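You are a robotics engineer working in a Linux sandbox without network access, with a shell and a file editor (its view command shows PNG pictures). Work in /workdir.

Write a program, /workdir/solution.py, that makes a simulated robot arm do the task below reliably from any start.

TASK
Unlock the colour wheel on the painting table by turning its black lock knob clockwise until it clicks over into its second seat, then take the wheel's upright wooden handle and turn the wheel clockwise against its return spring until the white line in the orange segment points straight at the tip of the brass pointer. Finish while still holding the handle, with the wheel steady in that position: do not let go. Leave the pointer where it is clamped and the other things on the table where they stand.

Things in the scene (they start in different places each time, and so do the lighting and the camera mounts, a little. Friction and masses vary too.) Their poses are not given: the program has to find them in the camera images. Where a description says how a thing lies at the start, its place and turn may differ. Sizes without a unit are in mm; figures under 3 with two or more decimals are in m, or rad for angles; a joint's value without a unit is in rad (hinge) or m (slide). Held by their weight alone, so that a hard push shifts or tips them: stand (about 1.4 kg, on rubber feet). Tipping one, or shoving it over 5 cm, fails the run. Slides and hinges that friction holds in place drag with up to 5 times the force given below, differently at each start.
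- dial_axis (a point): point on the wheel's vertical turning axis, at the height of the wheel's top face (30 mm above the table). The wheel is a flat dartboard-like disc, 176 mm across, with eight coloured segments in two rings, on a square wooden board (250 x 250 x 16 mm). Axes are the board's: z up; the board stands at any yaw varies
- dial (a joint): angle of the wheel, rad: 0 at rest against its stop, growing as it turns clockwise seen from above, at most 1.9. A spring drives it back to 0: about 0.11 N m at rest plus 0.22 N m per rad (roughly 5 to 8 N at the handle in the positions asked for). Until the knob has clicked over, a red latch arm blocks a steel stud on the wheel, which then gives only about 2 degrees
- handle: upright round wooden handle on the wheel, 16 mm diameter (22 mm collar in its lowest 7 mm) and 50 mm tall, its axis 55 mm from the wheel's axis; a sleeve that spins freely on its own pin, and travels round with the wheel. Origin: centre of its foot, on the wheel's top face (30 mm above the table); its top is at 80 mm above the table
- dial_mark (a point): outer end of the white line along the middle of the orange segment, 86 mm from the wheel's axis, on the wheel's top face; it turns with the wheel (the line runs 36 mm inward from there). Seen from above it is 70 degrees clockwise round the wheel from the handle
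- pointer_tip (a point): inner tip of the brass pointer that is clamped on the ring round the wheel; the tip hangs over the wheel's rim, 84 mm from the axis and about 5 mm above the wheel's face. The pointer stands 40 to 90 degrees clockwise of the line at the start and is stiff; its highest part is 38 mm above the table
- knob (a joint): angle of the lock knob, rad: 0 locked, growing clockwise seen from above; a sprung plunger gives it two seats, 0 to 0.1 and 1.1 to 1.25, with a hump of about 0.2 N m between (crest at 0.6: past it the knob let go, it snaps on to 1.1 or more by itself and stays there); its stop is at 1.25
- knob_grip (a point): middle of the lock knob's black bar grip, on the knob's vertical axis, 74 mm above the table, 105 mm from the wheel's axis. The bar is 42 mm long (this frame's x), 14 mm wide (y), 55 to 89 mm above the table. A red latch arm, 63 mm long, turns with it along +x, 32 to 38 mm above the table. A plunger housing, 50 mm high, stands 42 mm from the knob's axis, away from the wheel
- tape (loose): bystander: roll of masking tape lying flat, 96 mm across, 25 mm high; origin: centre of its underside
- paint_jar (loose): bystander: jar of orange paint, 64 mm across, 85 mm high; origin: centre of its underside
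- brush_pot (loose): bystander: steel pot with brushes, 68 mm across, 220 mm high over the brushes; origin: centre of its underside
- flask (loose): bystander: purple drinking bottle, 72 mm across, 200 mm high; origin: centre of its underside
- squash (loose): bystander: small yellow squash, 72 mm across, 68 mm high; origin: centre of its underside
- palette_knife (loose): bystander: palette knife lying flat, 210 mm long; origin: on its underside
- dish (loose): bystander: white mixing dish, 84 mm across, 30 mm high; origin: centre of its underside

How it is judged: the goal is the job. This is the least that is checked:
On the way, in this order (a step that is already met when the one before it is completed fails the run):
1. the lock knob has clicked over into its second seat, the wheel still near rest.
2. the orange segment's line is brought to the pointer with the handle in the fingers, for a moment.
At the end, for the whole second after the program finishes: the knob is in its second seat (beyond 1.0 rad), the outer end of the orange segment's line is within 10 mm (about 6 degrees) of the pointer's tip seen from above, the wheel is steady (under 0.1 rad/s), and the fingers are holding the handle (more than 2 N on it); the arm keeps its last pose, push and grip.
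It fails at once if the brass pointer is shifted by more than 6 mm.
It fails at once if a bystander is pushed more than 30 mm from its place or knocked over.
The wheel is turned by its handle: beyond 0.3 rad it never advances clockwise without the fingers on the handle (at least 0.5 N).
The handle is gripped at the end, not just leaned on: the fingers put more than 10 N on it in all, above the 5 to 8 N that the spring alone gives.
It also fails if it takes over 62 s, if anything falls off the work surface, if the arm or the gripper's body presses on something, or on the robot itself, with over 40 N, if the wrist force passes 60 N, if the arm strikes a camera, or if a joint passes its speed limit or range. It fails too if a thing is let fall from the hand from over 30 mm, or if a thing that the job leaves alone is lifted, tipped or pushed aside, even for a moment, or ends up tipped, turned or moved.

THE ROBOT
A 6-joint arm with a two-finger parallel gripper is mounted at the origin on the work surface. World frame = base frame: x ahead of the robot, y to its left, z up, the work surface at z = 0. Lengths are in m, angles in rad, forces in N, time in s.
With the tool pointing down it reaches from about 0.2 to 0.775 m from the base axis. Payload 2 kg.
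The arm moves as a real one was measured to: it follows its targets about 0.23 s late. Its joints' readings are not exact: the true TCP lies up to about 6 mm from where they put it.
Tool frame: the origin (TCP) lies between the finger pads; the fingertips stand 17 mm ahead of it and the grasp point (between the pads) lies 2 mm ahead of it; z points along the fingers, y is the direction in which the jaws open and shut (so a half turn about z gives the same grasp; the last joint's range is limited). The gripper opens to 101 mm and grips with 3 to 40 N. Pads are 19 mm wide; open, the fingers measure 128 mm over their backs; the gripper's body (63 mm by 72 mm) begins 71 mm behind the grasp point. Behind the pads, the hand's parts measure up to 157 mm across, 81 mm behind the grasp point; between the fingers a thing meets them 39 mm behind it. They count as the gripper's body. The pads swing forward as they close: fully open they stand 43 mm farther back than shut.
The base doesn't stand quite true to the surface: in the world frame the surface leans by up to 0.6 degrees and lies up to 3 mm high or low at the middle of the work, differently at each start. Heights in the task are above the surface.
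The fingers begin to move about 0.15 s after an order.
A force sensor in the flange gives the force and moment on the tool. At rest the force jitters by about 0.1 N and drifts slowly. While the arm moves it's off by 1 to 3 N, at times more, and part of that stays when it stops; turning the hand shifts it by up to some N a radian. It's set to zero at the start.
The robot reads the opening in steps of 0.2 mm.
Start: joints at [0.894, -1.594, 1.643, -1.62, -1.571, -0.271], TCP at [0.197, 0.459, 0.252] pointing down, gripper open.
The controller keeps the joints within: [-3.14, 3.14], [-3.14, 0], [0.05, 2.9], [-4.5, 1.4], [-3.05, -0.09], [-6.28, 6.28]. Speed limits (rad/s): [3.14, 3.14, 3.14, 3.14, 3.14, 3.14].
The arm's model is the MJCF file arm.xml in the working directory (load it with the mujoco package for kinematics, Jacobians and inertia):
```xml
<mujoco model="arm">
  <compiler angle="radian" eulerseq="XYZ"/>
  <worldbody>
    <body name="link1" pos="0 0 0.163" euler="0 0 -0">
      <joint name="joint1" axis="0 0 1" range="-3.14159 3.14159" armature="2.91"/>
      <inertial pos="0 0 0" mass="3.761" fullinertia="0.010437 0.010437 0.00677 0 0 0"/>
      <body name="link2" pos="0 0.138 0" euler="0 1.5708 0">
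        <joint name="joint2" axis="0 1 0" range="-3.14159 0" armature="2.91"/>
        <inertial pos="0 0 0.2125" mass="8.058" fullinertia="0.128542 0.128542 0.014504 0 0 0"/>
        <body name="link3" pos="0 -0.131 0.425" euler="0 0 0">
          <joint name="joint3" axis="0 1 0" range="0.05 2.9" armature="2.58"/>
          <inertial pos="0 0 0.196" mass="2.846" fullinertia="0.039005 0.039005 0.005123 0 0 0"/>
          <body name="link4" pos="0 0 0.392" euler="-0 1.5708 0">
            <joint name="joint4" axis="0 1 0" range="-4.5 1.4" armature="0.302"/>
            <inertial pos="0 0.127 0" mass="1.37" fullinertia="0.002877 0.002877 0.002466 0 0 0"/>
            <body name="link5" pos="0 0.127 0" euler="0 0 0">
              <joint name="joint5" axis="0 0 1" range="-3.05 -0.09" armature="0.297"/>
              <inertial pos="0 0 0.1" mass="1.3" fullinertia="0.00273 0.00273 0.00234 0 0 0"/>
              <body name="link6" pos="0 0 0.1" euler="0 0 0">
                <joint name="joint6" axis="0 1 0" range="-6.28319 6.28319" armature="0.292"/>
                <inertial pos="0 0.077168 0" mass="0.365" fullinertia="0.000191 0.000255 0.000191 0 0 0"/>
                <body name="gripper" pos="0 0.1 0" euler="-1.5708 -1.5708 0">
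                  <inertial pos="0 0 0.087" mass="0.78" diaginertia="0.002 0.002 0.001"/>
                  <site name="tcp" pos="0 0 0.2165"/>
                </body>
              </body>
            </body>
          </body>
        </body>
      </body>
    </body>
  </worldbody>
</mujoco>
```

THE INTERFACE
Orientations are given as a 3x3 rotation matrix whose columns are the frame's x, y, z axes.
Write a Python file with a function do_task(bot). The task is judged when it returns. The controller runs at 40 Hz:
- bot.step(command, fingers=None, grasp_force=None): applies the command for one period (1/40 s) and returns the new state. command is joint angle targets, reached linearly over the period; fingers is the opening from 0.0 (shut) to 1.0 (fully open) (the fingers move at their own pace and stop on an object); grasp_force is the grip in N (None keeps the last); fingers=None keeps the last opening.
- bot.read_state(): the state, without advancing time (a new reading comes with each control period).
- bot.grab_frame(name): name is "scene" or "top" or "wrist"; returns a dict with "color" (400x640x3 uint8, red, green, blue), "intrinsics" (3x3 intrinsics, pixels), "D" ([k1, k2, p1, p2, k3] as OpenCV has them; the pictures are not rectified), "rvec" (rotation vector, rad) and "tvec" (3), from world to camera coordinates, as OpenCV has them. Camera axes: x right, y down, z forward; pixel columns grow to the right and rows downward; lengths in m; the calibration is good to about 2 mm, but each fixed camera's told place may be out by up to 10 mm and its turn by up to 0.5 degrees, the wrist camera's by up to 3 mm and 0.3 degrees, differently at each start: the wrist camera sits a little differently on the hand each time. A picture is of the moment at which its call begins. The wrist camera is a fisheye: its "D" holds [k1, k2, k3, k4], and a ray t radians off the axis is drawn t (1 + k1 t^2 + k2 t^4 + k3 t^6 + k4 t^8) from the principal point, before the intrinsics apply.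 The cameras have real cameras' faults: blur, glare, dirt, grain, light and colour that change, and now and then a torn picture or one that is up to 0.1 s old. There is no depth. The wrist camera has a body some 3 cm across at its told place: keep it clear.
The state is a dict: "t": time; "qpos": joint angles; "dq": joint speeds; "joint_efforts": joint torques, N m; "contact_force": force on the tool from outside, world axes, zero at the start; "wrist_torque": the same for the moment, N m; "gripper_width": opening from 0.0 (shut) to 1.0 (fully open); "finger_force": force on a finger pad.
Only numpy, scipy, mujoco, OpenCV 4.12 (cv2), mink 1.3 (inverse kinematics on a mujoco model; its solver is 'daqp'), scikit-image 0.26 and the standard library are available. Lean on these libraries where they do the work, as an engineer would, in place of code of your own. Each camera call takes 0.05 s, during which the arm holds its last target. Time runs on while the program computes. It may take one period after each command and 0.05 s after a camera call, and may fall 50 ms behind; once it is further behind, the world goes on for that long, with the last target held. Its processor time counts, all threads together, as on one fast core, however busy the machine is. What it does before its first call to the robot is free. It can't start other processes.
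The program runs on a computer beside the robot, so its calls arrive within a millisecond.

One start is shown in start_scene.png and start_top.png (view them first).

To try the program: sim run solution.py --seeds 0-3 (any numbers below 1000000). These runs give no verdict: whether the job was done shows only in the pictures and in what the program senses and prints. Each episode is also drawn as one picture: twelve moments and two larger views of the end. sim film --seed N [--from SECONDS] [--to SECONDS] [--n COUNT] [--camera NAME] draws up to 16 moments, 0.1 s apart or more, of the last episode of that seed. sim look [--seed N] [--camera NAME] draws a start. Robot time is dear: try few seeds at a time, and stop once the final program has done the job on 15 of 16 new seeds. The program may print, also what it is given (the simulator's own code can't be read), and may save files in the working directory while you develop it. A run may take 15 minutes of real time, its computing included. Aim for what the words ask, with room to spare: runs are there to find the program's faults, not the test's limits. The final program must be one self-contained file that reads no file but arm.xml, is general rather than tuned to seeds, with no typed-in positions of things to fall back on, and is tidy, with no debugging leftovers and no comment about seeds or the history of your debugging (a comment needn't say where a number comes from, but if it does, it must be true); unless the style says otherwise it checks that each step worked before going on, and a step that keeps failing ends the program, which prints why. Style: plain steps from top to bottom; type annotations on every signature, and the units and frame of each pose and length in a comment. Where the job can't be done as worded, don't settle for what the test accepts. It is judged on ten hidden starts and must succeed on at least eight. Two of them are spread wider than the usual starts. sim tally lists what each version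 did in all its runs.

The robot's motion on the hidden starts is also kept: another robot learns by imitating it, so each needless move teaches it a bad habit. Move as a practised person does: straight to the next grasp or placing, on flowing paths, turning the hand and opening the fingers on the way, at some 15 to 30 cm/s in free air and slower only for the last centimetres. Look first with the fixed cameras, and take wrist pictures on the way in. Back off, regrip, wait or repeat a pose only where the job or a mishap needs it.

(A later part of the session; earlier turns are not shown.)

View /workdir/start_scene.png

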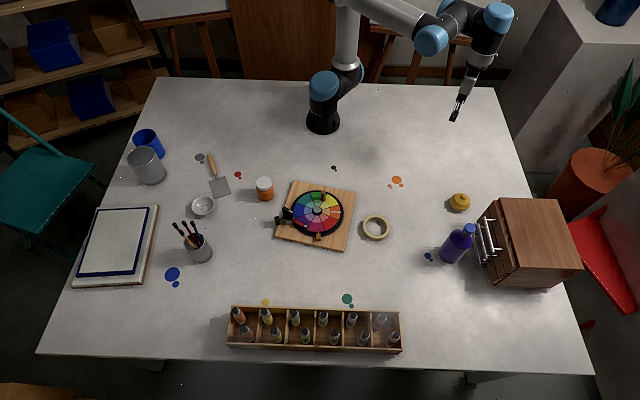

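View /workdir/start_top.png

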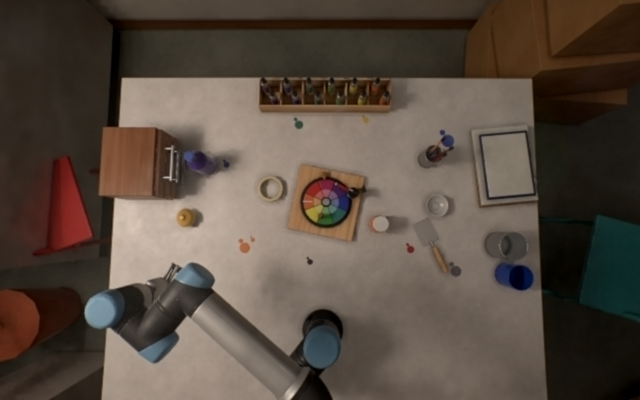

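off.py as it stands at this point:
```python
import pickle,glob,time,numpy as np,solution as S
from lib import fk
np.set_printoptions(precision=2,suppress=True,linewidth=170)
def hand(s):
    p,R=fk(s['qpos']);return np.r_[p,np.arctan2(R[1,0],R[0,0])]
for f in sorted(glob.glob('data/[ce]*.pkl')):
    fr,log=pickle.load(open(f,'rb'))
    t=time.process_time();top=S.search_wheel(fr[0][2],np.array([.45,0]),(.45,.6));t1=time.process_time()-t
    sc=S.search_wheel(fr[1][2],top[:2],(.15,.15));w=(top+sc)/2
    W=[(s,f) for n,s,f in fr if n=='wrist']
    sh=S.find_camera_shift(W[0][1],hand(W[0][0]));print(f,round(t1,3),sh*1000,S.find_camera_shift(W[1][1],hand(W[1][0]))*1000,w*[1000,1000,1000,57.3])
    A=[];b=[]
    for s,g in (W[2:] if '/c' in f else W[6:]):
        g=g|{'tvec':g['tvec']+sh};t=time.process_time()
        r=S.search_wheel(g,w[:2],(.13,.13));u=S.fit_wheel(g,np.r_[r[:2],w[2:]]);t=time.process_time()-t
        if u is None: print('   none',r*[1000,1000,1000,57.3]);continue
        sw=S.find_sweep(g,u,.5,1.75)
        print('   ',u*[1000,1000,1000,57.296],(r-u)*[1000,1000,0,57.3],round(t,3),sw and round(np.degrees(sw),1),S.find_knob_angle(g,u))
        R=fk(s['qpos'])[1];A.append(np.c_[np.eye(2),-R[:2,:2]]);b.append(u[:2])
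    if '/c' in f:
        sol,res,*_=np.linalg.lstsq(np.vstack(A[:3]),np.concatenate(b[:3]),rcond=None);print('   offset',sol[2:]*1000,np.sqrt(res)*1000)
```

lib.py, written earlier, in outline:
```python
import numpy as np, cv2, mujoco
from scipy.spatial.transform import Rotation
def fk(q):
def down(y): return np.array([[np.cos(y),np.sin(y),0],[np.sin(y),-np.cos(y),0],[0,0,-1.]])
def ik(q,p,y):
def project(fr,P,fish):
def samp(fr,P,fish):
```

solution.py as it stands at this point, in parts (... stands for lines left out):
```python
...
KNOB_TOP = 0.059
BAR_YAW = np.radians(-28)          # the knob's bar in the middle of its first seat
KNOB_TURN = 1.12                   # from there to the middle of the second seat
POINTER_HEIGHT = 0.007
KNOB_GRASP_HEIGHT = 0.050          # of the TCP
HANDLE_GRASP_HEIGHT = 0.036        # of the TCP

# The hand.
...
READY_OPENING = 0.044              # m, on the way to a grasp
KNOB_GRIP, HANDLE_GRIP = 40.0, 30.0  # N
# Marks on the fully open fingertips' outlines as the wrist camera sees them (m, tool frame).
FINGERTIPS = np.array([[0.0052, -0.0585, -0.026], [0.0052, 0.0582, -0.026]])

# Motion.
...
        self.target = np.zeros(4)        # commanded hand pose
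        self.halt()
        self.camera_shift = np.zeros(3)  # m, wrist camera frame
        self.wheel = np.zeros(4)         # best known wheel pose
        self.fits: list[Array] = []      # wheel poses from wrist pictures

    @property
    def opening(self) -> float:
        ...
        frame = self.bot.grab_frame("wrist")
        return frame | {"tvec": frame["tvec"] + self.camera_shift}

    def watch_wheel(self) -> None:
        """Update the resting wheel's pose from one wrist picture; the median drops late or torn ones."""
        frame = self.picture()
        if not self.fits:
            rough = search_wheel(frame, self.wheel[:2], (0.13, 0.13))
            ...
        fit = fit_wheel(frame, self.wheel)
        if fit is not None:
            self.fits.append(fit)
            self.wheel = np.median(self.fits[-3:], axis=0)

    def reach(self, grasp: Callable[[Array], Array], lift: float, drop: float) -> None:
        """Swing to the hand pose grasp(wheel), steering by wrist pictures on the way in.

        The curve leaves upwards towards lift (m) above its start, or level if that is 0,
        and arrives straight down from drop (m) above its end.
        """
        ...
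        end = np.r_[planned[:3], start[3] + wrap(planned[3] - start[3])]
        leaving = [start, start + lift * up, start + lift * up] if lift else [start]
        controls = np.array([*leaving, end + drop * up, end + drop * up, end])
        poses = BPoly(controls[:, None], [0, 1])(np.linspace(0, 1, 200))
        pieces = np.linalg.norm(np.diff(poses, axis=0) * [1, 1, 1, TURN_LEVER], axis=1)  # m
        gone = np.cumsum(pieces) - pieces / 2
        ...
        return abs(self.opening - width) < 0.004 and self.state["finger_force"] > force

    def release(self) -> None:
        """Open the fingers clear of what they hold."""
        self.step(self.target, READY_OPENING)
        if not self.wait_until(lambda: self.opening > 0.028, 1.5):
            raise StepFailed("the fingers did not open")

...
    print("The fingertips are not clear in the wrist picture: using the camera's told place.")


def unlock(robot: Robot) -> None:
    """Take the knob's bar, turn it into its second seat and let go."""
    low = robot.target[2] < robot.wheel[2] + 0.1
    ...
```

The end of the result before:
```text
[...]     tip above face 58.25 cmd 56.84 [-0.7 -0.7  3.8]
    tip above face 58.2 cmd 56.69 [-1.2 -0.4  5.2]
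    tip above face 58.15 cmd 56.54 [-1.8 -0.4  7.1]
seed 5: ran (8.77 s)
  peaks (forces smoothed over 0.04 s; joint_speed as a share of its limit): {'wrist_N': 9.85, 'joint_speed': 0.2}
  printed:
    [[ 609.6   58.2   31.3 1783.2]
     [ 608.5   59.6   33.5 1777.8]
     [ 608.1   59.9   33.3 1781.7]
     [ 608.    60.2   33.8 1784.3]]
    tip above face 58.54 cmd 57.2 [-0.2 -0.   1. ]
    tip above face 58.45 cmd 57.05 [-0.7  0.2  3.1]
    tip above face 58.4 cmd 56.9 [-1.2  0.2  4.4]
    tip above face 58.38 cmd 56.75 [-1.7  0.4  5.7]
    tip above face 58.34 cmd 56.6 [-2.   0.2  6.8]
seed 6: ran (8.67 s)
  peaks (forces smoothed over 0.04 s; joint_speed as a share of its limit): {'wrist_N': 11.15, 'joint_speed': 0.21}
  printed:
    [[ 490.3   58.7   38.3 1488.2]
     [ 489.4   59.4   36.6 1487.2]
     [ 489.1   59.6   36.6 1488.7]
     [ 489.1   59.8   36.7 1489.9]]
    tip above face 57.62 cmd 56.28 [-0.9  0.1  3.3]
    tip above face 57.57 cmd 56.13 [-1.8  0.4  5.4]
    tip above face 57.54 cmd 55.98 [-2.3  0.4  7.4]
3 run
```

```bash
cd /workdir; python - <<'E'
s=open('solution.py').read()
s=s.replace("[[0.0052, -0.0585, -0.026], [0.0052, 0.0582, -0.026]]","[[0.0088, -0.0581, -0.026], [0.0088, 0.0585, -0.026]]")
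s=s.replace('''        self.wheel = np.zeros(4)         # best known wheel pose
        self.fits: list[Array] = []      # wheel poses from wrist pictures
''','''        self.wheel = np.zeros(4)         # best known pose of the wheel at rest
        self.fits: list[Array] = []      # that pose in each clear wrist picture
        self.sweeps: list[float] = []    # rad clockwise from the resting line to the pointer, likewise
''')
s=s.replace('''    def watch_wheel(self) -> None:
        """Update the resting wheel's pose from one wrist picture; the median drops late or torn ones."""
''','''    def watch_wheel(self) -> Frame:
        """Note the resting wheel and the pointer in a new wrist picture; the median drops late or torn ones."""
''')
s=s.replace('''            self.wheel = np.median(self.fits[-3:], axis=0)
''','''            self.wheel = np.median(self.fits[-3:], axis=0)
            sweep = find_sweep(frame, fit, np.radians(30), np.radians(100))
            if sweep is not None:
                self.sweeps.append(sweep)
        return frame
''')
s=s[:s.index("def unlock(")]+'''def turn_knob(robot: Robot) -> None:
    """Take the knob's bar and turn it into its second seat."""
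    robot.reach(knob_grasp)
    if not robot.fits:
        raise StepFailed("the wrist camera did not make out the wheel")
    robot.grip(KNOB_WIDTH, KNOB_GRIP)
    start = robot.target
    robot.ease(lambda share: start - [0, 0, 0, share * KNOB_TURN], 1.2)
    robot.wait_until(lambda: abs(robot.state["dq"][5]) < 0.5, 0.5)


def is_unlocked(robot: Robot) -> bool:
    """Whether the knob, left to itself, stands past the crest between its seats."""
    for _ in range(TRIES):
        angle = find_knob_angle(robot.watch_wheel(), robot.wheel)
        if angle is not None:
            return angle > KNOB_TURN / 2
    return False


def unlock(robot: Robot) -> None:
    """Click the knob over, let go and see that it stays."""
    for _ in range(TRIES):
        try:
            turn_knob(robot)
        except StepFailed as failure:
            print(f"Turning the knob: {failure}.")
        robot.release()
        if robot.fits and is_unlocked(robot):
            return
    raise StepFailed("the knob does not show in its second seat")


def carry_handle(robot: Robot, turned: float, sweep: float) -> None:
    """Carry the handle from turned (rad clockwise of rest) on by sweep (rad). Its sleeve spins, so the hand doesn't."""
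    bearing = robot.wheel[3] + HANDLE_BEARING - turned
    axis = robot.target - np.r_[polar(HANDLE_RADIUS, bearing), 0]  # hand pose over the wheel's axis
    robot.ease(lambda share: axis + np.r_[polar(HANDLE_RADIUS, bearing - share * sweep), 0], 0.5 + 0.7 * abs(sweep))
    robot.wait_until(lambda: abs(robot.state["dq"]).max() < 0.01, 1.0)
    if not robot.holds(HANDLE_WIDTH, 0.4 * HANDLE_GRIP):
        raise StepFailed("the handle slipped from the fingers")


def turn_wheel(robot: Robot) -> float:
    """Take the handle and turn the line to the pointer; return the turn (rad)."""
    robot.release()
    expected = np.median(robot.sweeps) if robot.sweeps else USUAL_SWEEP
    robot.reach(lambda wheel: handle_grasp(wheel, expected))
    if not robot.sweeps:
        raise StepFailed("the wrist camera did not make out the pointer")
    robot.grip(HANDLE_WIDTH, HANDLE_GRIP)
    sweep = float(np.median(robot.sweeps))
    carry_handle(robot, 0.0, sweep)
    return sweep


def measure_aim(robot: Robot, turned: float) -> float:
    """Clockwise angle (rad) left from the line to the pointer, with the wheel held at about turned (rad)."""
    frame = robot.picture()
    wheel = fit_wheel(frame, robot.wheel - [0, 0, 0, turned])
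    left = None if wheel is None else find_sweep(frame, wheel, -0.35, 0.35)
    if left is None:
        raise StepFailed("the line and the pointer are not clear in the wrist picture")
    return left


def confirm_aim(robot: Robot, turned: float) -> float:
    """See that the line is at the pointer, nudging the held wheel if not; return the angle left (rad)."""
    for _ in range(TRIES):
        left = retry(lambda: measure_aim(robot, turned))
        if abs(left) < AIM_TOLERANCE:
            return left
        carry_handle(robot, turned, left)
        turned += left
    raise StepFailed("the line does not settle at the pointer")


def retry(step: Callable[[], Any]) -> Any:
    """Run a step until it works and return its result; its last failure ends the job."""
    for _ in range(TRIES - 1):
        try:
            return step()
        except StepFailed as failure:
            print(f"Trying again: {failure}.")
    return step()


def do_task(bot: Any) -> None:
    """Do the job, and end still holding the handle."""
    robot = Robot(bot)
    try:
        retry(lambda: locate_wheel(robot))
        calibrate_wrist_camera(robot)
        unlock(robot)
        turned = retry(lambda: turn_wheel(robot))
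        left = confirm_aim(robot, turned)
    except StepFailed as failure:
        print(f"Stopped: {failure}.")
        return
    print(f"Holding the wheel at {np.degrees(turned):.0f} degrees, "
          f"its line {abs(np.degrees(left)):.1f} degrees from the pointer.")
'''
a=s.index("    def reach(");b=s.index("        poses = BPoly")
s=s[:a]+'''    def reach(self, grasp: Callable[[Array], Array]) -> None:
        """Swing to the hand pose grasp(wheel) and down onto it, steering by wrist pictures on the way in."""
        start, planned, up = self.target, grasp(self.wheel), np.array([0.0, 0.0, 1.0, 0.0])
        end = np.r_[planned[:3], start[3] + wrap(planned[3] - start[3])]
        if start[2] < end[2] + 0.1:  # low down: rise clear of the knob and the handle first
            controls = np.array([start, *2 * [start + 0.065 * up], *2 * [end + 0.08 * up], end])
        else:
            controls = np.array([start, *2 * [end + 0.13 * up], end])
'''+s[b:]
s=s.replace('''        """Open the fingers clear of what they hold."""
        self.step(self.target, READY_OPENING)
''','''        """Open the fingers clear of what they hold, if anything."""
        if self.opening < 0.028:
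            self.step(self.target, READY_OPENING)
''')
s=s.replace("POINTER_HEIGHT = 0.007\n","POINTER_HEIGHT = 0.007\nUSUAL_SWEEP = np.radians(65)       # middle of the pointer's range; only sets the hand's yaw\n")
open('solution.py','w').write(s)
E
python off.py | grep -E "offset"
cat > dev.py <<'E'
exec(open('/workdir/solution.py').read())
import pickle,time
_do=do_task
class Spy:
    def __init__(s,b): s.b=b;s.log=[];s.frames=[]
    def read_state(s): return s.b.read_state()
    def step(s,q,f=None,g=None):
        st=s.b.step(q,f,g);s.log.append((np.array(q),f,g,st));return st
    def grab_frame(s,n):
        st=s.b.read_state();f=s.b.grab_frame(n);s.frames.append((n,st,f));return f
_R=Robot;RB=[]
class Robot(_R):
    def __init__(s,b): super().__init__(b);RB.append(s)
def do_task(bot):
    s=Spy(bot);_do(s);r=RB[-1];T=bot.read_state()['t']
    for i in range(40): s.step(s.log[-1][0] if s.log else r.state['qpos'])
    for n in ('wrist','top','scene'): s.grab_frame(n)
    name=f'data/r{time.time():.3f}.pkl';print(name,'T',round(T,2))
    pickle.dump((s.frames,s.log,r.camera_shift,r.fits,r.sweeps,T),open(name,'wb'))
E
sim run dev.py --seeds 0-1
cat > tr.py <<'E'
import pickle,glob,sys,numpy as np
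from lib import fk
np.set_printoptions(precision=1,suppress=True,linewidth=170)
fr,log,sh,fits,sw,T=pickle.load(open(sys.argv[1],'rb'))
print(np.array(fits)*[1000,1000,1000,57.296],np.degrees(sw),[round(s['t'],2) for n,s,f in fr])
def h(q):
    p,R=fk(q);return np.r_[p*1000,np.degrees(np.arctan2(R[1,0],R[0,0]))]
for q,f,g,s in log[::4]:
    print(f"{s['t']:.2f}",h(q),h(s['qpos'])-h(q),s['contact_force'],round(s['wrist_torque'][2],2),round(s['gripper_width']*101,1),round(s['finger_force'],1))
E
python tr.py $(ls data/r* | head -1)
```

```text
   offset [-0.    0.06] [0.13]
   offset [ 0.05 -0.35] [0.09]
   offset [-0.1   0.25] [0.07]
   offset [-0.19  0.05] [0.08]
   offset [ 0.14 -0.19] [0.09]
seed 0: ran (12.45 s)
  peaks (forces smoothed over 0.04 s; joint_speed as a share of its limit): {'wrist_N': 18.25, 'joint_speed': 0.47}
  printed:
    Holding the wheel at 81 degrees, its line 0.8 degrees from the pointer.
    data/r1799214750.816.pkl T 10.0
seed 1: ran (12.0 s)
  peaks (forces smoothed over 0.04 s; joint_speed as a share of its limit): {'wrist_N': 14.54, 'joint_speed': 0.44}
  printed:
    Holding the wheel at 56 degrees, its line 1.5 degrees from the pointer.
    data/r1799214750.262.pkl T 9.55
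seed 0 drawn, picture: /workdir/pics/film_15_0.png
seed 1 drawn, picture: /workdir/pics/film_15_1.png
2 run
[[625.5 128.6  33.5 110.5]
 [624.8 128.9  33.1 110.3]
 [624.5 129.1  32.9 110.3]
 [624.8 128.9  33.6 110.4]
 [624.  129.7  31.5 110.3]
 [623.7 130.6  31.9 109.5]
 [625.1 129.6  32.8 110.5]
 [625.  129.7  33.1 110.4]
 [625.  129.9  32.9 110.4]] [55.9 55.9 55.9 56.6 55.9 55.9 56.1 56.4 56.4] [0.0, 0.05, 0.1, 2.55, 2.75, 2.95, 3.15, 3.35, 5.65, 6.47, 6.67, 6.88, 7.08, 7.28, 9.5, 10.55, 10.6, 10.65]
0.17 [198.8 458.2 251.9  66.8] [-1.5  1.2  0.1 -0.1] [ 0.  -0.1 -0.1] 0.0 101.0 0.0
0.28 [204.6 453.4 251.4  67. ] [-6.8  5.6  0.6 -0.2] [-0.2  0.4 -0.2] -0.0 101.0 0.0
0.38 [215.4 444.6 250.4  67.4] [-14.9  12.3   1.3  -0.5] [-0.9  0.5 -0.4] -0.0 96.7 0.0
0.47 [230.5 432.2 249.1  67.9] [-24.1  19.9   2.1  -0.8] [-0.3  1.1  0.3] -0.0 87.7 0.0
0.57 [250.1 416.1 247.4  68.6] [-33.6  27.9   2.9  -1.2] [0.1 1.4 0.9] -0.01 75.4 0.0
0.68 [270.9 399.  245.6  69.4] [-39.9  33.5   3.5  -1.4] [-1.   0.8 -0.6] 0.0 60.3 0.0
0.78 [291.7 382.  243.8  70.1] [-43.   36.3   3.8  -1.5] [-0.1  1.1 -1.5] 0.01 44.5 0.0
0.88 [312.4 364.9 242.   70.8] [-44.3  37.7   4.   -1.6] [-0.3  0.5 -0. ] 0.0 44.0 0.0
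0.97 [333.2 347.9 240.1  71.6] [-44.8  38.3   4.1  -1.6] [ 0.9  0.3 -0.2] 0.0 44.0 0.0
1.07 [354.  330.8 238.3  72.3] [-45.1  38.7   4.1  -1.6] [-0.6  1.1  0.4] 0.01 44.0 0.0
1.18 [374.7 313.8 236.4  73. ] [-45.2  38.8   4.2  -1.6] [-0.9  0.5 -1.1] 0.01 44.0 0.0
1.27 [395.5 296.7 234.4  73.8] [-45.3  38.9   4.3  -1.6] [0.6 1.3 0.7] 0.0 44.0 0.0
1.38 [416.3 279.7 232.4  74.5] [-45.4  39.    4.4  -1.6] [0.9 1.3 0.5] 0.0 44.0 0.0
1.48 [437.  262.6 230.3  75.2] [-45.4  39.    4.6  -1.6] [1.  1.5 0.3] 0.0 44.0 0.0
1.57 [457.8 245.6 228.1  76. ] [-45.4  39.    4.8  -1.6] [ 0.2  1.6 -0.9] 0.01 44.0 0.0
1.68 [478.5 228.5 225.8  76.7] [-45.4  39.    5.1  -1.6] [-0.6  1.3  0.2] -0.0 44.0 0.0
1.77 [499.3 211.5 223.3  77.4] [-45.5  39.    5.4  -1.6] [-0.3  1.2 -0.1] -0.01 44.0 0.0
1.88 [520.  194.5 220.6  78.2] [-45.5  39.    5.8  -1.6] [0.8 1.5 1.3] 0.0 44.0 0.0
1.98 [540.7 177.5 217.6  78.9] [-45.4  38.9   6.4  -1.6] [0.5 1.3 0.3] -0.0 44.0 0.0
2.08 [561.3 160.6 214.2  79.6] [-45.4  38.9   7.1  -1.6] [ 1.4  1.2 -0.1] -0.01 44.0 0.0
2.17 [581.9 143.6 210.3  80.4] [-45.3  38.7   8.2  -1.6] [ 2.   2.2 -0.2] 0.01 44.0 0.0
2.27 [602.4 126.8 205.5  81.1] [-45.1  38.6   9.6  -1.6] [1.8 1.4 0.9] 0.0 44.0 0.0
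2.38 [622.3 110.5 199.6  81.8] [-44.4  38.   11.6  -1.6] [0.9 1.6 0.9] -0.01 44.0 0.0
2.48 [640.4  95.6 192.2  82.4] [-42.1  36.   14.2  -1.5] [ 1.   1.  -0.3] -0.01 44.0 0.0
2.62 [658.   80.8 182.8  83. ] [-31.2  27.2  14.3  -1.1] [1.6 1.3 0.9] -0.01 44.0 0.0
2.73 [681.3  60.7 163.4  83.6] [-38.6  34.   26.8  -1.1] [0.6 0.6 1.2] -0.0 44.0 0.0
2.88 [691.   52.4 140.2  83.9] [-23.6  21.   33.4  -0.7] [ 1.3  1.4 -0.3] -0.0 44.0 0.0
3.02 [693.1  50.2 126.5  83.7] [-10.    9.4  26.   -0. ] [ 1.9  0.3 -0.1] -0.01 44.0 0.0
3.12 [693.3  48.8 110.5  82.8] [-4.8  5.9 28.6  0.9] [1.5 0.7 0.8] -0.01 44.0 0.0
3.27 [693.   48.5  97.4  82.5] [-1.   2.1 23.3  0.7] [ 1.6  1.3 -0.6] -0.01 44.0 0.0
3.42 [692.8  48.4  90.9  82.4] [ 0.1  0.7 14.8  0.3] [ 1.8  1.6 -0.1] -0.01 44.0 0.0
3.52 [692.5  48.5  84.8  82.4] [ 0.4  0.2 13.3  0.2] [ 0.6  1.4 -0.1] -0.01 44.0 0.0
3.62 [692.4  48.5  83.1  82.3] [0.3 0.1 8.6 0.1] [ 1.3  0.9 -0.8] -0.01 44.0 0.0
3.73 [692.4  48.5  83.1  82.3] [0.2 0.  4.3 0.1] [ 1.5  1.4 -0.6] -0.01 44.0 0.0
3.83 [692.4  48.5  83.1  82.3] [0.  0.  1.9 0. ] [ 1.1  1.4 -0.7] -0.01 39.0 0.0
3.92 [692.4  48.5  83.1  82.3] [0.  0.  0.8 0. ] [ 1.   1.1 -0. ] -0.0 26.2 0.0
4.03 [692.4  48.5  83.1  82.3] [-0.  -0.   0.3  0. ] [-5.4  1.8  8.7] -0.0 13.7 8.5
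4.12 [692.4  48.5  83.1  81.7] [-0.1  0.   0.6  0.6] [-3.   1.4  6.1] 0.01 12.8 35.1
4.22 [692.4  48.5  83.1  79. ] [-0.1  0.   0.5  3.1] [-3.   1.3  6.4] 0.06 12.8 35.2
4.33 [692.4  48.5  83.1  74.4] [-0.1  0.   0.5  6.6] [-3.4  1.2  6.9] 0.07 12.8 35.2
4.42 [692.4  48.5  83.1  68.1] [-0.1  0.   0.5 10.2] [-3.8  0.3  7.6] 0.07 12.8 35.2
4.53 [692.4  48.5  83.1  60.6] [-0.1  0.1  0.5 13.5] [-3.2  1.9  7.4] 0.24 12.8 35.3
4.62 [692.4  48.5  83.1  52.4] [-0.1  0.1  0.5 15.9] [-4.4  0.7  7.9] 0.21 12.8 35.4
4.72 [692.4  48.5  83.1  44. ] [-0.2  0.1  0.5 17.4] [-6.2  0.5  8.5] 0.17 12.8 35.4
4.83 [692.4  48.5  83.1  36.1] [-0.2  0.2  0.5 17.6] [-7.7  0.9  8.3] 0.13 12.8 35.5
4.92 [692.4  48.5  83.1  29.1] [-0.3  0.2  0.5 16.7] [-9.4  0.5  8.3] 0.08 12.8 35.5
5.03 [692.4  48.5  83.1  23.6] [-0.3  0.2  0.5 14.6] [-10.4   0.3   9.3] 0.03 12.8 35.5
5.12 [692.4  48.5  83.1  19.9] [-0.4  0.3  0.5 11.6] [-11.    0.5   9.9] -0.02 12.8 35.6
5.22 [692.4  48.5  83.1  18.2] [-0.4  0.3  0.5  7.7] [-12.    1.5   9.7] -0.05 12.8 35.6
5.33 [692.4  48.5  83.1  18.2] [-0.4  0.3  0.5  4. ] [-13.2   1.   10.1] -0.08 12.8 35.6
5.42 [692.4  48.5  83.1  18.2] [-0.4  0.3  0.5  1.9] [-12.5   0.9   9.2] -0.01 12.8 35.6
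5.53 [692.4  48.5  83.1  18.2] [-0.4  0.3  0.3  0.8] [-2.7 -1.  -0.1] -0.01 14.9 0.0
5.62 [692.4  48.5  83.1  18.2] [-0.   0.   0.1  0.4] [-4.2 -0.7  0.3] -0.01 27.4 0.0
5.78 [692.4  48.5  85.9  18.2] [-0.   0.  -2.8  0.1] [-4.3 -0.6  0.2] -0.01 43.7 0.0
5.88 [692.3  48.6  94.7  18.1] [ -0.   -0.  -10.8   0.1] [-4.2 -0.9 -0.3] -0.01 44.0 0.0
5.97 [691.4  49.2 109.5  17.8] [  0.9  -0.6 -21.6   0.4] [-4.9 -0.9 -0.8] -0.01 44.0 0.0
6.08 [684.9  53.4 127.4  15.4] [  7.1  -4.7 -31.    2.7] [-3.4 -1.5 -0. ] -0.01 44.0 0.0
6.17 [669.3  63.6 138.5   9.5] [ 20.3 -13.3 -29.1   7.5] [-3.6 -1.2 -0.1] -0.01 44.0 0.0
6.28 [651.6  75.2 142.8   2.9] [ 30.3 -19.7 -20.   11.1] [-3.6 -1.1  0.7] -0.02 44.0 0.0
6.38 [634.8  86.1 144.   -3.3] [ 34.7 -22.4 -11.   12.7] [-5.2 -0.2  0.1] -0.01 44.0 0.0
6.47 [619.3  96.3 143.4  -9.1] [ 35.2 -22.5  -4.3  12.9] [-4.2 -0.8 -0.5] -0.02 44.0 0.0
6.62 [598.6 109.8 139.2 -16.8] [ 34.2 -21.8   3.4  12.6] [-4.4 -0.6  0.1] -0.04 44.0 0.0
6.78 [581.7 121.  129.  -23. ] [ 29.3 -18.7  11.7  10.7] [-7.4  1.3 -0.4] -0.05 44.0 0.0
6.88 [574.3 125.9 118.1 -25.7] [ 24.6 -15.6  18.9   8.9] [-5.8  0.5  0.7] -0.04 44.0 0.0
7.03 [570.  128.7  99.9 -27.3] [13.4 -8.4 25.7  4.9] [-7.3  1.   1.1] -0.06 44.0 0.0
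7.17 [569.7 129.3  85.7 -27.6] [ 5.  -3.4 23.6  1.9] [-7.9  1.9 -0.6] -0.06 44.0 0.0
7.28 [569.8 129.4  78.6 -27.6] [ 2.2 -1.7 20.8  0.9] [-6.9  0.7 -0.1] -0.06 44.0 0.0
7.42 [570.  129.4  71.6 -27.6] [ 0.5 -0.5 14.5  0.3] [-7.5  1.4  0.3] -0.07 44.0 0.0
7.53 [570.  129.4  69.3 -27.6] [ 0.2 -0.2 10.1  0.1] [-7.6  1.2 -0.1] -0.06 44.0 0.0
7.62 [570.  129.4  68.8 -27.6] [ 0.  -0.1  5.5  0. ] [-7.3  1.5 -0.3] -0.07 44.0 0.0
7.72 [570.  129.4  68.8 -27.6] [-0.  -0.   2.5  0. ] [-6.8  1.4  0.1] -0.06 41.9 0.0
7.83 [570.  129.4  68.8 -27.6] [-0.  -0.   1.1  0. ] [-7.1  1.8  0.6] -0.06 29.3 0.0
7.92 [570.  129.4  68.8 -27.6] [-0.  -0.   0.5  0. ] [-7.2  1.3  0.3] -0.06 16.8 0.0
8.03 [570.  129.9  68.8 -27.6] [ 0.1 -0.4  0.6  0. ] [-9.   2.2  6.7] -0.07 14.2 25.3
8.12 [570.1 132.2  68.8 -27.6] [ 0.1 -2.6  0.5  0. ] [-9.1  0.9  7.7] -0.07 14.2 25.4
8.22 [570.4 136.2  68.8 -27.6] [-0.2 -5.9  0.5 -0. ] [-10.2  -1.3   8.2] -0.05 14.2 25.5
8.32 [571.3 141.5  68.8 -27.6] [-1.  -9.1  0.5 -0. ] [-11.2  -1.4   8.7] -0.07 14.2 25.6
8.43 [573.  147.7  68.8 -27.6] [ -2.4 -11.6   0.5  -0. ] [-12.6  -1.5   9.4] -0.07 14.2 25.7
8.53 [575.7 154.2  68.8 -27.6] [ -4.2 -13.2   0.5  -0. ] [-14.2  -1.   10. ] -0.06 14.2 25.8
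8.62 [579.3 160.3  68.8 -27.6] [ -6.2 -13.6   0.5  -0. ] [-15.1  -0.1  11.1] -0.05 14.2 25.9
8.72 [583.3 165.6  68.8 -27.6] [ -7.8 -12.8   0.5   0. ] [-16.1   0.3  11.1] -0.07 14.2 25.9
8.82 [587.3 169.8  68.8 -27.6] [ -8.6 -11.1   0.5   0. ] [-16.4   0.3  11.4] -0.07 14.2 25.9
8.93 [590.7 172.7  68.8 -27.6] [-8.4 -8.8  0.4  0. ] [-16.5   1.4  10.4] -0.07 14.2 25.8
9.03 [593.  174.5  68.8 -27.6] [-7.  -6.3  0.5  0. ] [-15.4   0.8  10.2] -0.07 14.2 25.8
9.12 [593.9 175.1  68.8 -27.6] [-4.7 -3.8  0.5  0. ] [-15.1   1.   10.5] -0.07 14.2 25.8
9.22 [593.9 175.1  68.8 -27.6] [-2.5 -1.9  0.5  0. ] [-13.7   0.8  10.1] -0.06 14.2 25.7
9.32 [593.9 175.1  68.8 -27.6] [-1.2 -0.9  0.5  0. ] [-14.1   0.5   9.8] -0.06 14.2 25.7
9.43 [593.9 175.1  68.8 -27.6] [-0.6 -0.4  0.5  0. ] [-13.9   0.2   9.4] -0.06 14.2 25.7
9.57 [593.9 175.1  68.8 -27.6] [-0.3 -0.2  0.5  0. ] [-13.6  -0.    9.7] -0.06 14.2 25.7
9.68 [593.9 175.1  68.8 -27.6] [-0.2 -0.1  0.5  0. ] [-13.4   0.1   9.5] -0.06 14.2 25.7
9.78 [593.9 175.1  68.8 -27.6] [-0.2 -0.1  0.5  0. ] [-13.6  -0.    9.7] -0.07 14.2 25.7
9.88 [593.9 175.1  68.8 -27.6] [-0.2 -0.1  0.5  0. ] [-13.6   0.    9.6] -0.06 14.2 25.7
9.97 [593.9 175.1  68.8 -27.6] [-0.2 -0.1  0.5  0. ] [-13.6   0.    9.5] -0.06 14.2 25.7
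10.07 [593.9 175.1  68.8 -27.6] [-0.2 -0.1  0.5  0. ] [-13.6  -0.2   9.6] -0.06 14.2 25.7
10.18 [593.9 175.1  68.8 -27.6] [-0.2 -0.1  0.5  0. ] [-13.6  -0.1   9.6] -0.06 14.2 25.7
10.28 [593.9 175.1  68.8 -27.6] [-0.1 -0.1  0.5  0. ] [-13.6  -0.1   9.3] -0.06 14.2 25.7
10.38 [593.9 175.1  68.8 -27.6] [-0.2 -0.1  0.5  0. ] [-13.6   0.    9.5] -0.06 14.2 25.7
10.47 [593.9 175.1  68.8 -27.6] [-0.1 -0.1  0.5  0. ] [-13.6  -0.1   9.4] -0.06 14.2 25.7
```

View /workdir/pics/film_15_0.png

```bash
cd /workdir; python tr.py $(ls data/r* | tail -1) | awk 'NR<14 || ($1>3.4)'; python - <<'E'
import pickle,glob,cv2,numpy as np
rows=[]
for f in sorted(glob.glob('data/r*')):
    fr=pickle.load(open(f,'rb'))[0];w=[g['color'] for n,s,g in fr if n=='wrist']
    rows.append(np.hstack([w[5],w[6],w[-1]]))
cv2.imwrite('pics/a.png',np.vstack(rows)[...,::-1])
E
```

View /workdir/pics/a.png

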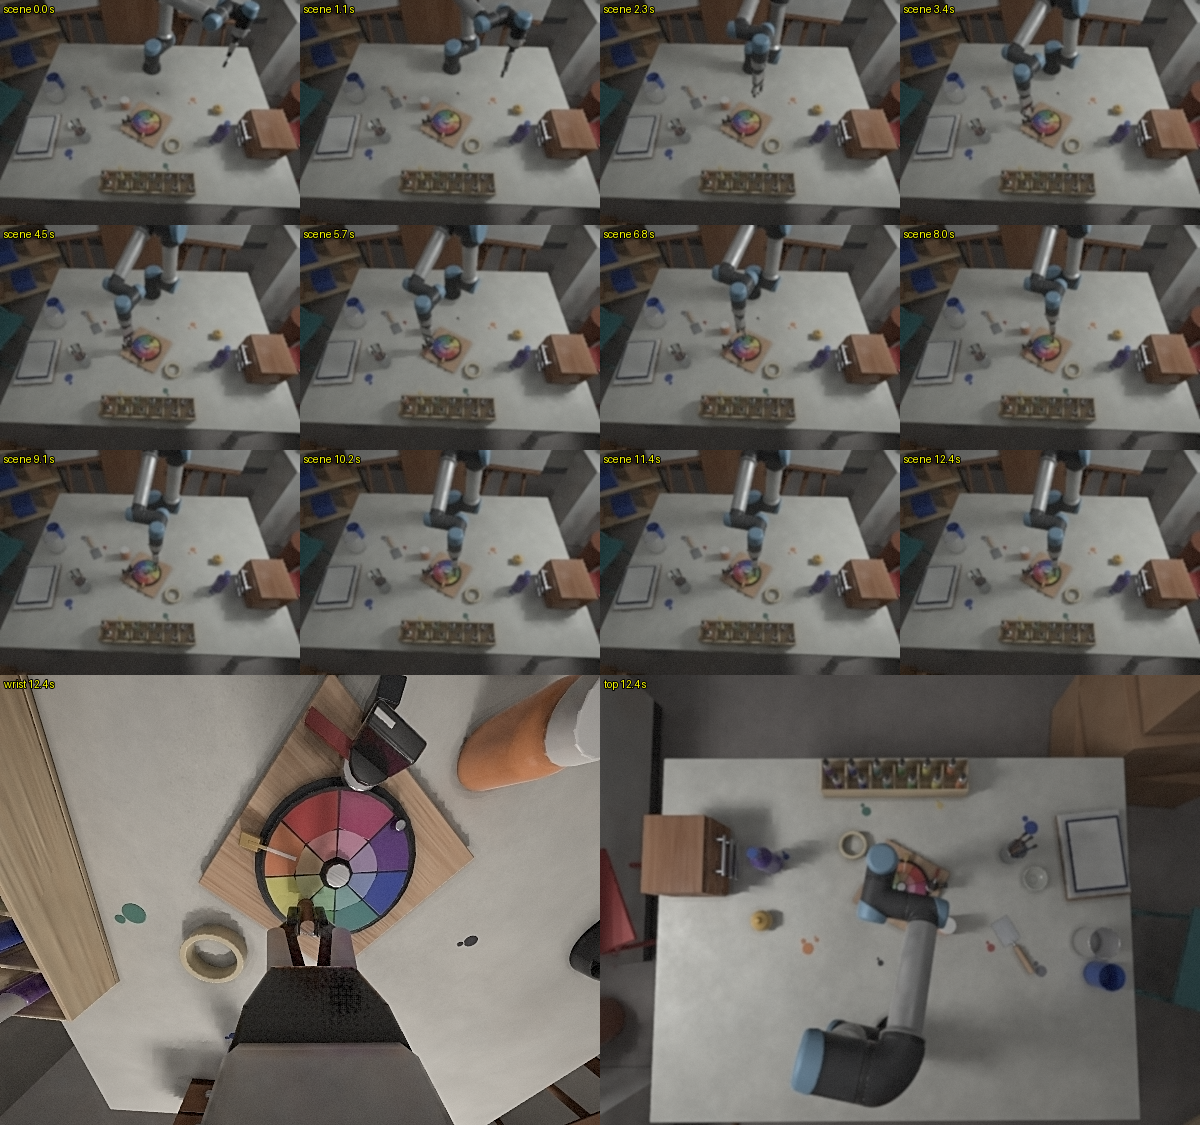

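```text
[[509.8 -25.3  37.   71.5]
 [510.  -25.1  37.6  71.6]
 [510.1 -25.1  37.   71.9]
 [511.2 -25.4  39.3  71.6]
 [511.3 -25.2  38.4  71.8]
 [511.2 -24.7  37.1  71.6]
 [511.2 -24.8  37.1  71.7]] [80.4 80.4 80.9 80.6 80.9 80.6 80.6] [0.0, 0.05, 0.1, 2.67, 2.88, 3.08, 3.27, 3.48, 5.78, 6.67, 6.88, 7.08, 7.28, 7.47, 9.95, 11.0, 11.05, 11.1]
0.17 [198.2 457.7 251.9  66.7] [-0.9  1.7  0.1  0.1] [0.  0.1 0.1] 0.0 101.0 0.0
0.28 [201.8 450.8 251.4  66.4] [-4.1  8.   0.6  0.3] [-0.1  0.1  0. ] 0.01 101.0 0.0
0.38 [208.2 438.5 250.5  65.9] [-8.9 17.2  1.2  0.7] [-0.8  1.   0.6] -0.0 96.7 0.0
0.47 [217.2 421.  249.2  65.1] [-14.3  27.8   2.    1.2] [ 0.   0.5 -0.5] -0.01 87.7 0.0
0.57 [228.8 398.5 247.6  64.2] [-19.8  38.8   2.8   1.7] [-1.1  1.6 -1.1] -0.0 75.4 0.0
0.68 [241.1 374.7 245.9  63.2] [-23.3  46.3   3.5   2. ] [-1.4  1.1  0.1] 0.0 60.3 0.0
3.48 [ 510.  -131.1   94.6   43.2] [-7.3 -2.  16.7 -1. ] [ 2.6 -1.1 -0.2] -0.02 44.0 0.0
3.62 [ 511.6 -130.4   89.    43.4] [-4.4 -1.6 11.5 -0.7] [ 2.5 -1.5 -0.6] -0.01 44.0 0.0
3.73 [ 511.9 -130.3   87.2   43.5] [-2.6 -1.   8.  -0.4] [ 2.2 -1.2 -0.1] -0.01 44.0 0.0
3.83 [ 512.  -130.3   87.1   43.5] [-1.3 -0.5  4.2 -0.2] [ 3.  -1.3  0. ] -0.01 44.0 0.0
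3.92 [ 512.  -130.3   87.1   43.5] [-0.6 -0.2  1.9 -0.1] [ 2.5 -0.9 -0.3] -0.02 41.9 0.0
4.03 [ 512.  -130.3   87.1   43.5] [-0.3 -0.1  0.8 -0. ] [ 2.5 -0.7  0. ] -0.02 29.3 0.0
4.12 [ 512.  -130.3   87.1   43.5] [-0.1 -0.   0.3 -0. ] [ 2.6 -1.1  0.1] -0.02 16.8 0.0
4.22 [ 512.  -130.3   87.1   43.2] [ 0.2 -0.3  0.6  0.3] [ 1.8 -1.7  6.2] 0.01 12.8 35.1
4.33 [ 512.  -130.3   87.1   41.1] [ 0.2 -0.3  0.6  2.3] [ 1.  -1.5  6.8] 0.03 12.8 35.2
4.42 [ 512.  -130.3   87.1   36.9] [ 0.2 -0.3  0.5  5.6] [ 0.8 -1.5  7.3] 0.03 12.8 35.3
4.53 [ 512.  -130.3   87.1   31. ] [ 0.2 -0.3  0.5  9.3] [ 1.3 -1.4  7.8] 0.03 12.8 35.3
4.62 [ 512.  -130.3   87.1   23.7] [ 0.3 -0.2  0.5 12.7] [ 2.1 -1.9  7.7] 0.11 12.8 35.3
4.72 [ 512.  -130.3   87.1   15.6] [ 0.3 -0.2  0.5 15.4] [ 2.2 -1.6  8.1] 0.16 12.8 35.4
4.83 [ 512.  -130.3   87.1    7.2] [ 0.2 -0.1  0.5 17.1] [ 2.3 -1.9  8. ] 0.11 12.8 35.5
4.92 [ 512.  -130.3   87.1   -0.9] [ 0.2 -0.1  0.5 17.7] [ 2.6 -2.   9.3] 0.06 12.8 35.5
5.03 [ 512.  -130.3   87.1   -8.1] [ 0.2 -0.   0.5 17. ] [ 2.7 -2.8  9.2] 0.0 12.8 35.5
5.12 [ 512.  -130.3   87.1  -14. ] [ 0.2  0.   0.5 15.2] [ 1.5 -3.3  9. ] -0.06 12.8 35.6
5.22 [ 512.  -130.3   87.1  -18.2] [ 0.2  0.1  0.5 12.4] [ 3.4 -4.3  9.9] -0.11 12.8 35.6
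5.33 [ 512.  -130.3   87.1  -20.4] [0.2 0.1 0.5 8.7] [ 2.5 -4.   9.1] -0.14 12.8 35.6
5.42 [ 512.  -130.3   87.1  -20.7] [0.2 0.2 0.5 4.8] [ 2.4 -4.6  9.8] -0.19 12.8 35.6
5.53 [ 512.  -130.3   87.1  -20.7] [0.2 0.2 0.5 2.2] [ 3.1 -5.4  9.8] -0.12 12.8 35.6
5.62 [ 512.  -130.3   87.1  -20.7] [0.2 0.1 0.5 1. ] [ 3.  -5.1  9.4] -0.07 12.8 35.6
5.72 [ 512.  -130.3   87.1  -20.7] [0.  0.  0.1 0.4] [ 6.2 -8.7  0.2] -0.1 24.1 0.0
5.88 [ 512.  -130.3   88.7  -20.7] [-0.   0.  -1.6  0.1] [ 6.  -8.4  0.2] -0.09 43.0 0.0
5.97 [ 512.  -130.2   96.   -20.7] [-0.1 -0.  -8.4  0.1] [ 6.1 -8.5 -0.1] -0.1 44.0 0.0
6.08 [ 511.8 -129.6  109.3  -20.9] [  0.1  -0.6 -18.7   0.3] [ 5.9 -7.9 -0.7] -0.09 44.0 0.0
6.17 [ 510.2 -124.8  127.   -22.9] [  1.6  -5.2 -29.1   2.2] [ 5.7 -8.7 -0.1] -0.09 44.0 0.0
6.28 [ 505.5 -110.3  139.9  -29. ] [  5.9 -17.9 -30.1   7.4] [ 5.4 -9.1 -0.4] -0.09 44.0 0.0
6.38 [499.6 -92.2 145.5 -36.5] [  9.8 -29.4 -22.1  12. ] [ 6.6 -9.7 -0.3] -0.09 44.0 0.0
6.47 [493.7 -73.9 147.7 -44.1] [ 12.  -35.5 -13.4  14.6] [ 5.3 -9.9  0.5] -0.1 44.0 0.0
6.58 [488.2 -56.8 148.  -51.2] [ 12.6 -37.2  -6.7  15.4] [  4.7 -11.    0.2] -0.11 44.0 0.0
6.67 [483.1 -41.  146.7 -57.8] [ 12.4 -36.2  -1.7  15.1] [  5.2 -11.5   0.6] -0.12 44.0 0.0
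6.83 [476.3 -20.1 142.  -66.4] [ 11.7 -34.2   4.6  14.4] [  5.5 -13.3   0.4] -0.12 44.0 0.0
6.97 [470.9  -3.4 132.4 -73.4] [  9.8 -28.7  11.3  12.1] [  3.4 -12.3   0.4] -0.13 44.0 0.0
7.08 [468.6   3.8 122.  -76.4] [  8.2 -23.8  17.9  10. ] [  3.  -13.4   1.1] -0.13 44.0 0.0
7.22 [468.    8.  104.9 -78.1] [  3.8 -12.7  24.3   5.4] [  2.3 -13.6   0.7] -0.13 44.0 0.0
7.38 [468.    8.8  90.7 -78.5] [ 1.4 -5.2 23.   2.3] [  2.3 -13.7  -0.3] -0.14 44.0 0.0
7.47 [468.    9.   83.7 -78.6] [ 0.7 -2.6 20.5  1.2] [  1.7 -13.6   0.1] -0.14 44.0 0.0
7.62 [468.1   9.2  75.9 -78.6] [ 0.2 -1.1 15.2  0.4] [  1.4 -13.9  -0.5] -0.13 44.0 0.0
7.72 [468.1   9.3  73.5 -78.6] [ 0.1 -0.6 10.6  0.1] [  1.2 -13.8  -0.6] -0.13 44.0 0.0
7.83 [468.1   9.3  73.3 -78.6] [ 0.  -0.3  5.7  0.1] [  1.6 -14.   -0.3] -0.14 44.0 0.0
7.92 [468.1   9.3  73.3 -78.6] [-0.  -0.1  2.6  0. ] [  1.7 -13.8  -0.1] -0.13 41.9 0.0
8.03 [468.1   9.3  73.3 -78.6] [-0.  -0.   1.1  0. ] [  1.6 -14.3  -0.2] -0.13 29.3 0.0
8.12 [468.1   9.3  73.3 -78.6] [-0.  -0.   0.5  0. ] [  1.6 -14.    0.1] -0.13 16.8 0.0
8.22 [468.4   9.7  73.3 -78.6] [-0.3 -0.4  0.5  0. ] [ -3.6 -13.   10.6] -0.13 14.2 24.9
8.32 [469.7  11.3  73.3 -78.6] [-1.5 -1.8  0.5  0. ] [ -4.  -13.2  11.6] -0.12 14.2 24.9
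8.43 [472.3  14.1  73.3 -78.6] [-3.5 -3.9  0.5  0. ] [ -4.5 -12.9  12.1] -0.13 14.2 25.0
8.53 [476.1  17.6  73.3 -78.6] [-5.9 -5.8  0.5  0. ] [ -5.  -12.4  12.2] -0.13 14.2 25.1
8.62 [481.3  21.3  73.3 -78.6] [-8.7 -7.1  0.4  0. ] [ -5.3 -12.9  12.3] -0.13 14.2 25.1
8.72 [487.7  24.9  73.3 -78.6] [-11.5  -7.5   0.4   0. ] [ -5.3 -11.6  13.1] -0.13 14.2 25.1
8.82 [495.1  27.8  73.3 -78.6] [-14.   -6.9   0.5   0. ] [ -6.3 -10.4  12.5] -0.13 14.2 25.2
8.93 [503.   29.6  73.3 -78.6] [-15.9  -5.4   0.5   0. ] [-6.6 -9.9 13.9] -0.13 14.2 25.2
9.03 [511.   30.2  73.3 -78.6] [-17.   -3.2   0.6   0. ] [-6.2 -9.4 13.9] -0.13 14.2 25.2
9.12 [518.6  29.7  73.3 -78.6] [-17.   -0.8   0.6   0. ] [-5.5 -8.9 13.9] -0.14 14.2 25.2
9.22 [525.2  28.4  73.3 -78.6] [-15.9   1.3   0.6   0. ] [-5.7 -9.3 12.9] -0.14 14.2 25.2
9.32 [530.6  26.7  73.3 -78.6] [-14.    2.8   0.7   0. ] [-4.8 -9.5 13.3] -0.14 14.2 25.2
9.43 [534.5  25.   73.3 -78.6] [-11.4   3.5   0.7   0. ] [ -5.4 -10.5  14.1] -0.14 14.2 25.2
9.53 [536.9  23.8  73.3 -78.6] [-8.5  3.2  0.7  0. ] [ -5.5 -11.6  13.7] -0.13 14.2 25.2
9.62 [537.9  23.3  73.3 -78.6] [-5.3  2.2  0.7  0. ] [ -5.6 -12.6  14.9] -0.13 14.2 25.3
9.72 [537.9  23.3  73.3 -78.6] [-2.6  1.1  0.7  0. ] [ -6.8 -13.6  15.1] -0.12 14.2 25.4
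9.82 [537.9  23.3  73.3 -78.6] [-1.2  0.4  0.7  0. ] [ -6.8 -14.   15.7] -0.13 14.2 25.4
9.93 [537.9  23.3  73.3 -78.6] [-0.6  0.1  0.7  0. ] [ -7.1 -14.1  16. ] -0.12 14.2 25.5
10.07 [537.9  23.3  73.3 -78.6] [-0.2 -0.1  0.7  0. ] [ -7.7 -14.2  16.2] -0.12 14.2 25.5
10.18 [537.9  23.3  73.3 -78.6] [-0.1 -0.1  0.7  0. ] [ -7.4 -14.3  16.1] -0.12 14.2 25.5
10.28 [537.9  23.3  73.3 -78.6] [-0.1 -0.1  0.7  0. ] [ -7.5 -14.4  16.1] -0.13 14.2 25.5
10.38 [537.9  23.3  73.3 -78.6] [-0.1 -0.1  0.7  0. ] [ -7.4 -14.3  16.2] -0.13 14.2 25.5
10.47 [537.9  23.3  73.3 -78.6] [-0.1 -0.1  0.7  0. ] [ -7.5 -14.4  16.1] -0.11 14.2 25.5
10.57 [537.9  23.3  73.3 -78.6] [-0.1 -0.1  0.7  0. ] [ -7.7 -14.3  16.1] -0.12 14.2 25.5
10.68 [537.9  23.3  73.3 -78.6] [-0.1 -0.1  0.7  0. ] [ -7.6 -14.2  16.1] -0.12 14.2 25.5
10.78 [537.9  23.3  73.3 -78.6] [-0.1 -0.1  0.7  0. ] [ -7.4 -14.2  16. ] -0.12 14.2 25.5
10.88 [537.9  23.3  73.3 -78.6] [-0.1 -0.1  0.7  0. ] [ -7.4 -14.2  16.1] -0.12 14.2 25.5
10.97 [537.9  23.3  73.3 -78.6] [-0.1 -0.1  0.7  0. ] [ -7.5 -14.5  16.1] -0.12 14.2 25.5
```

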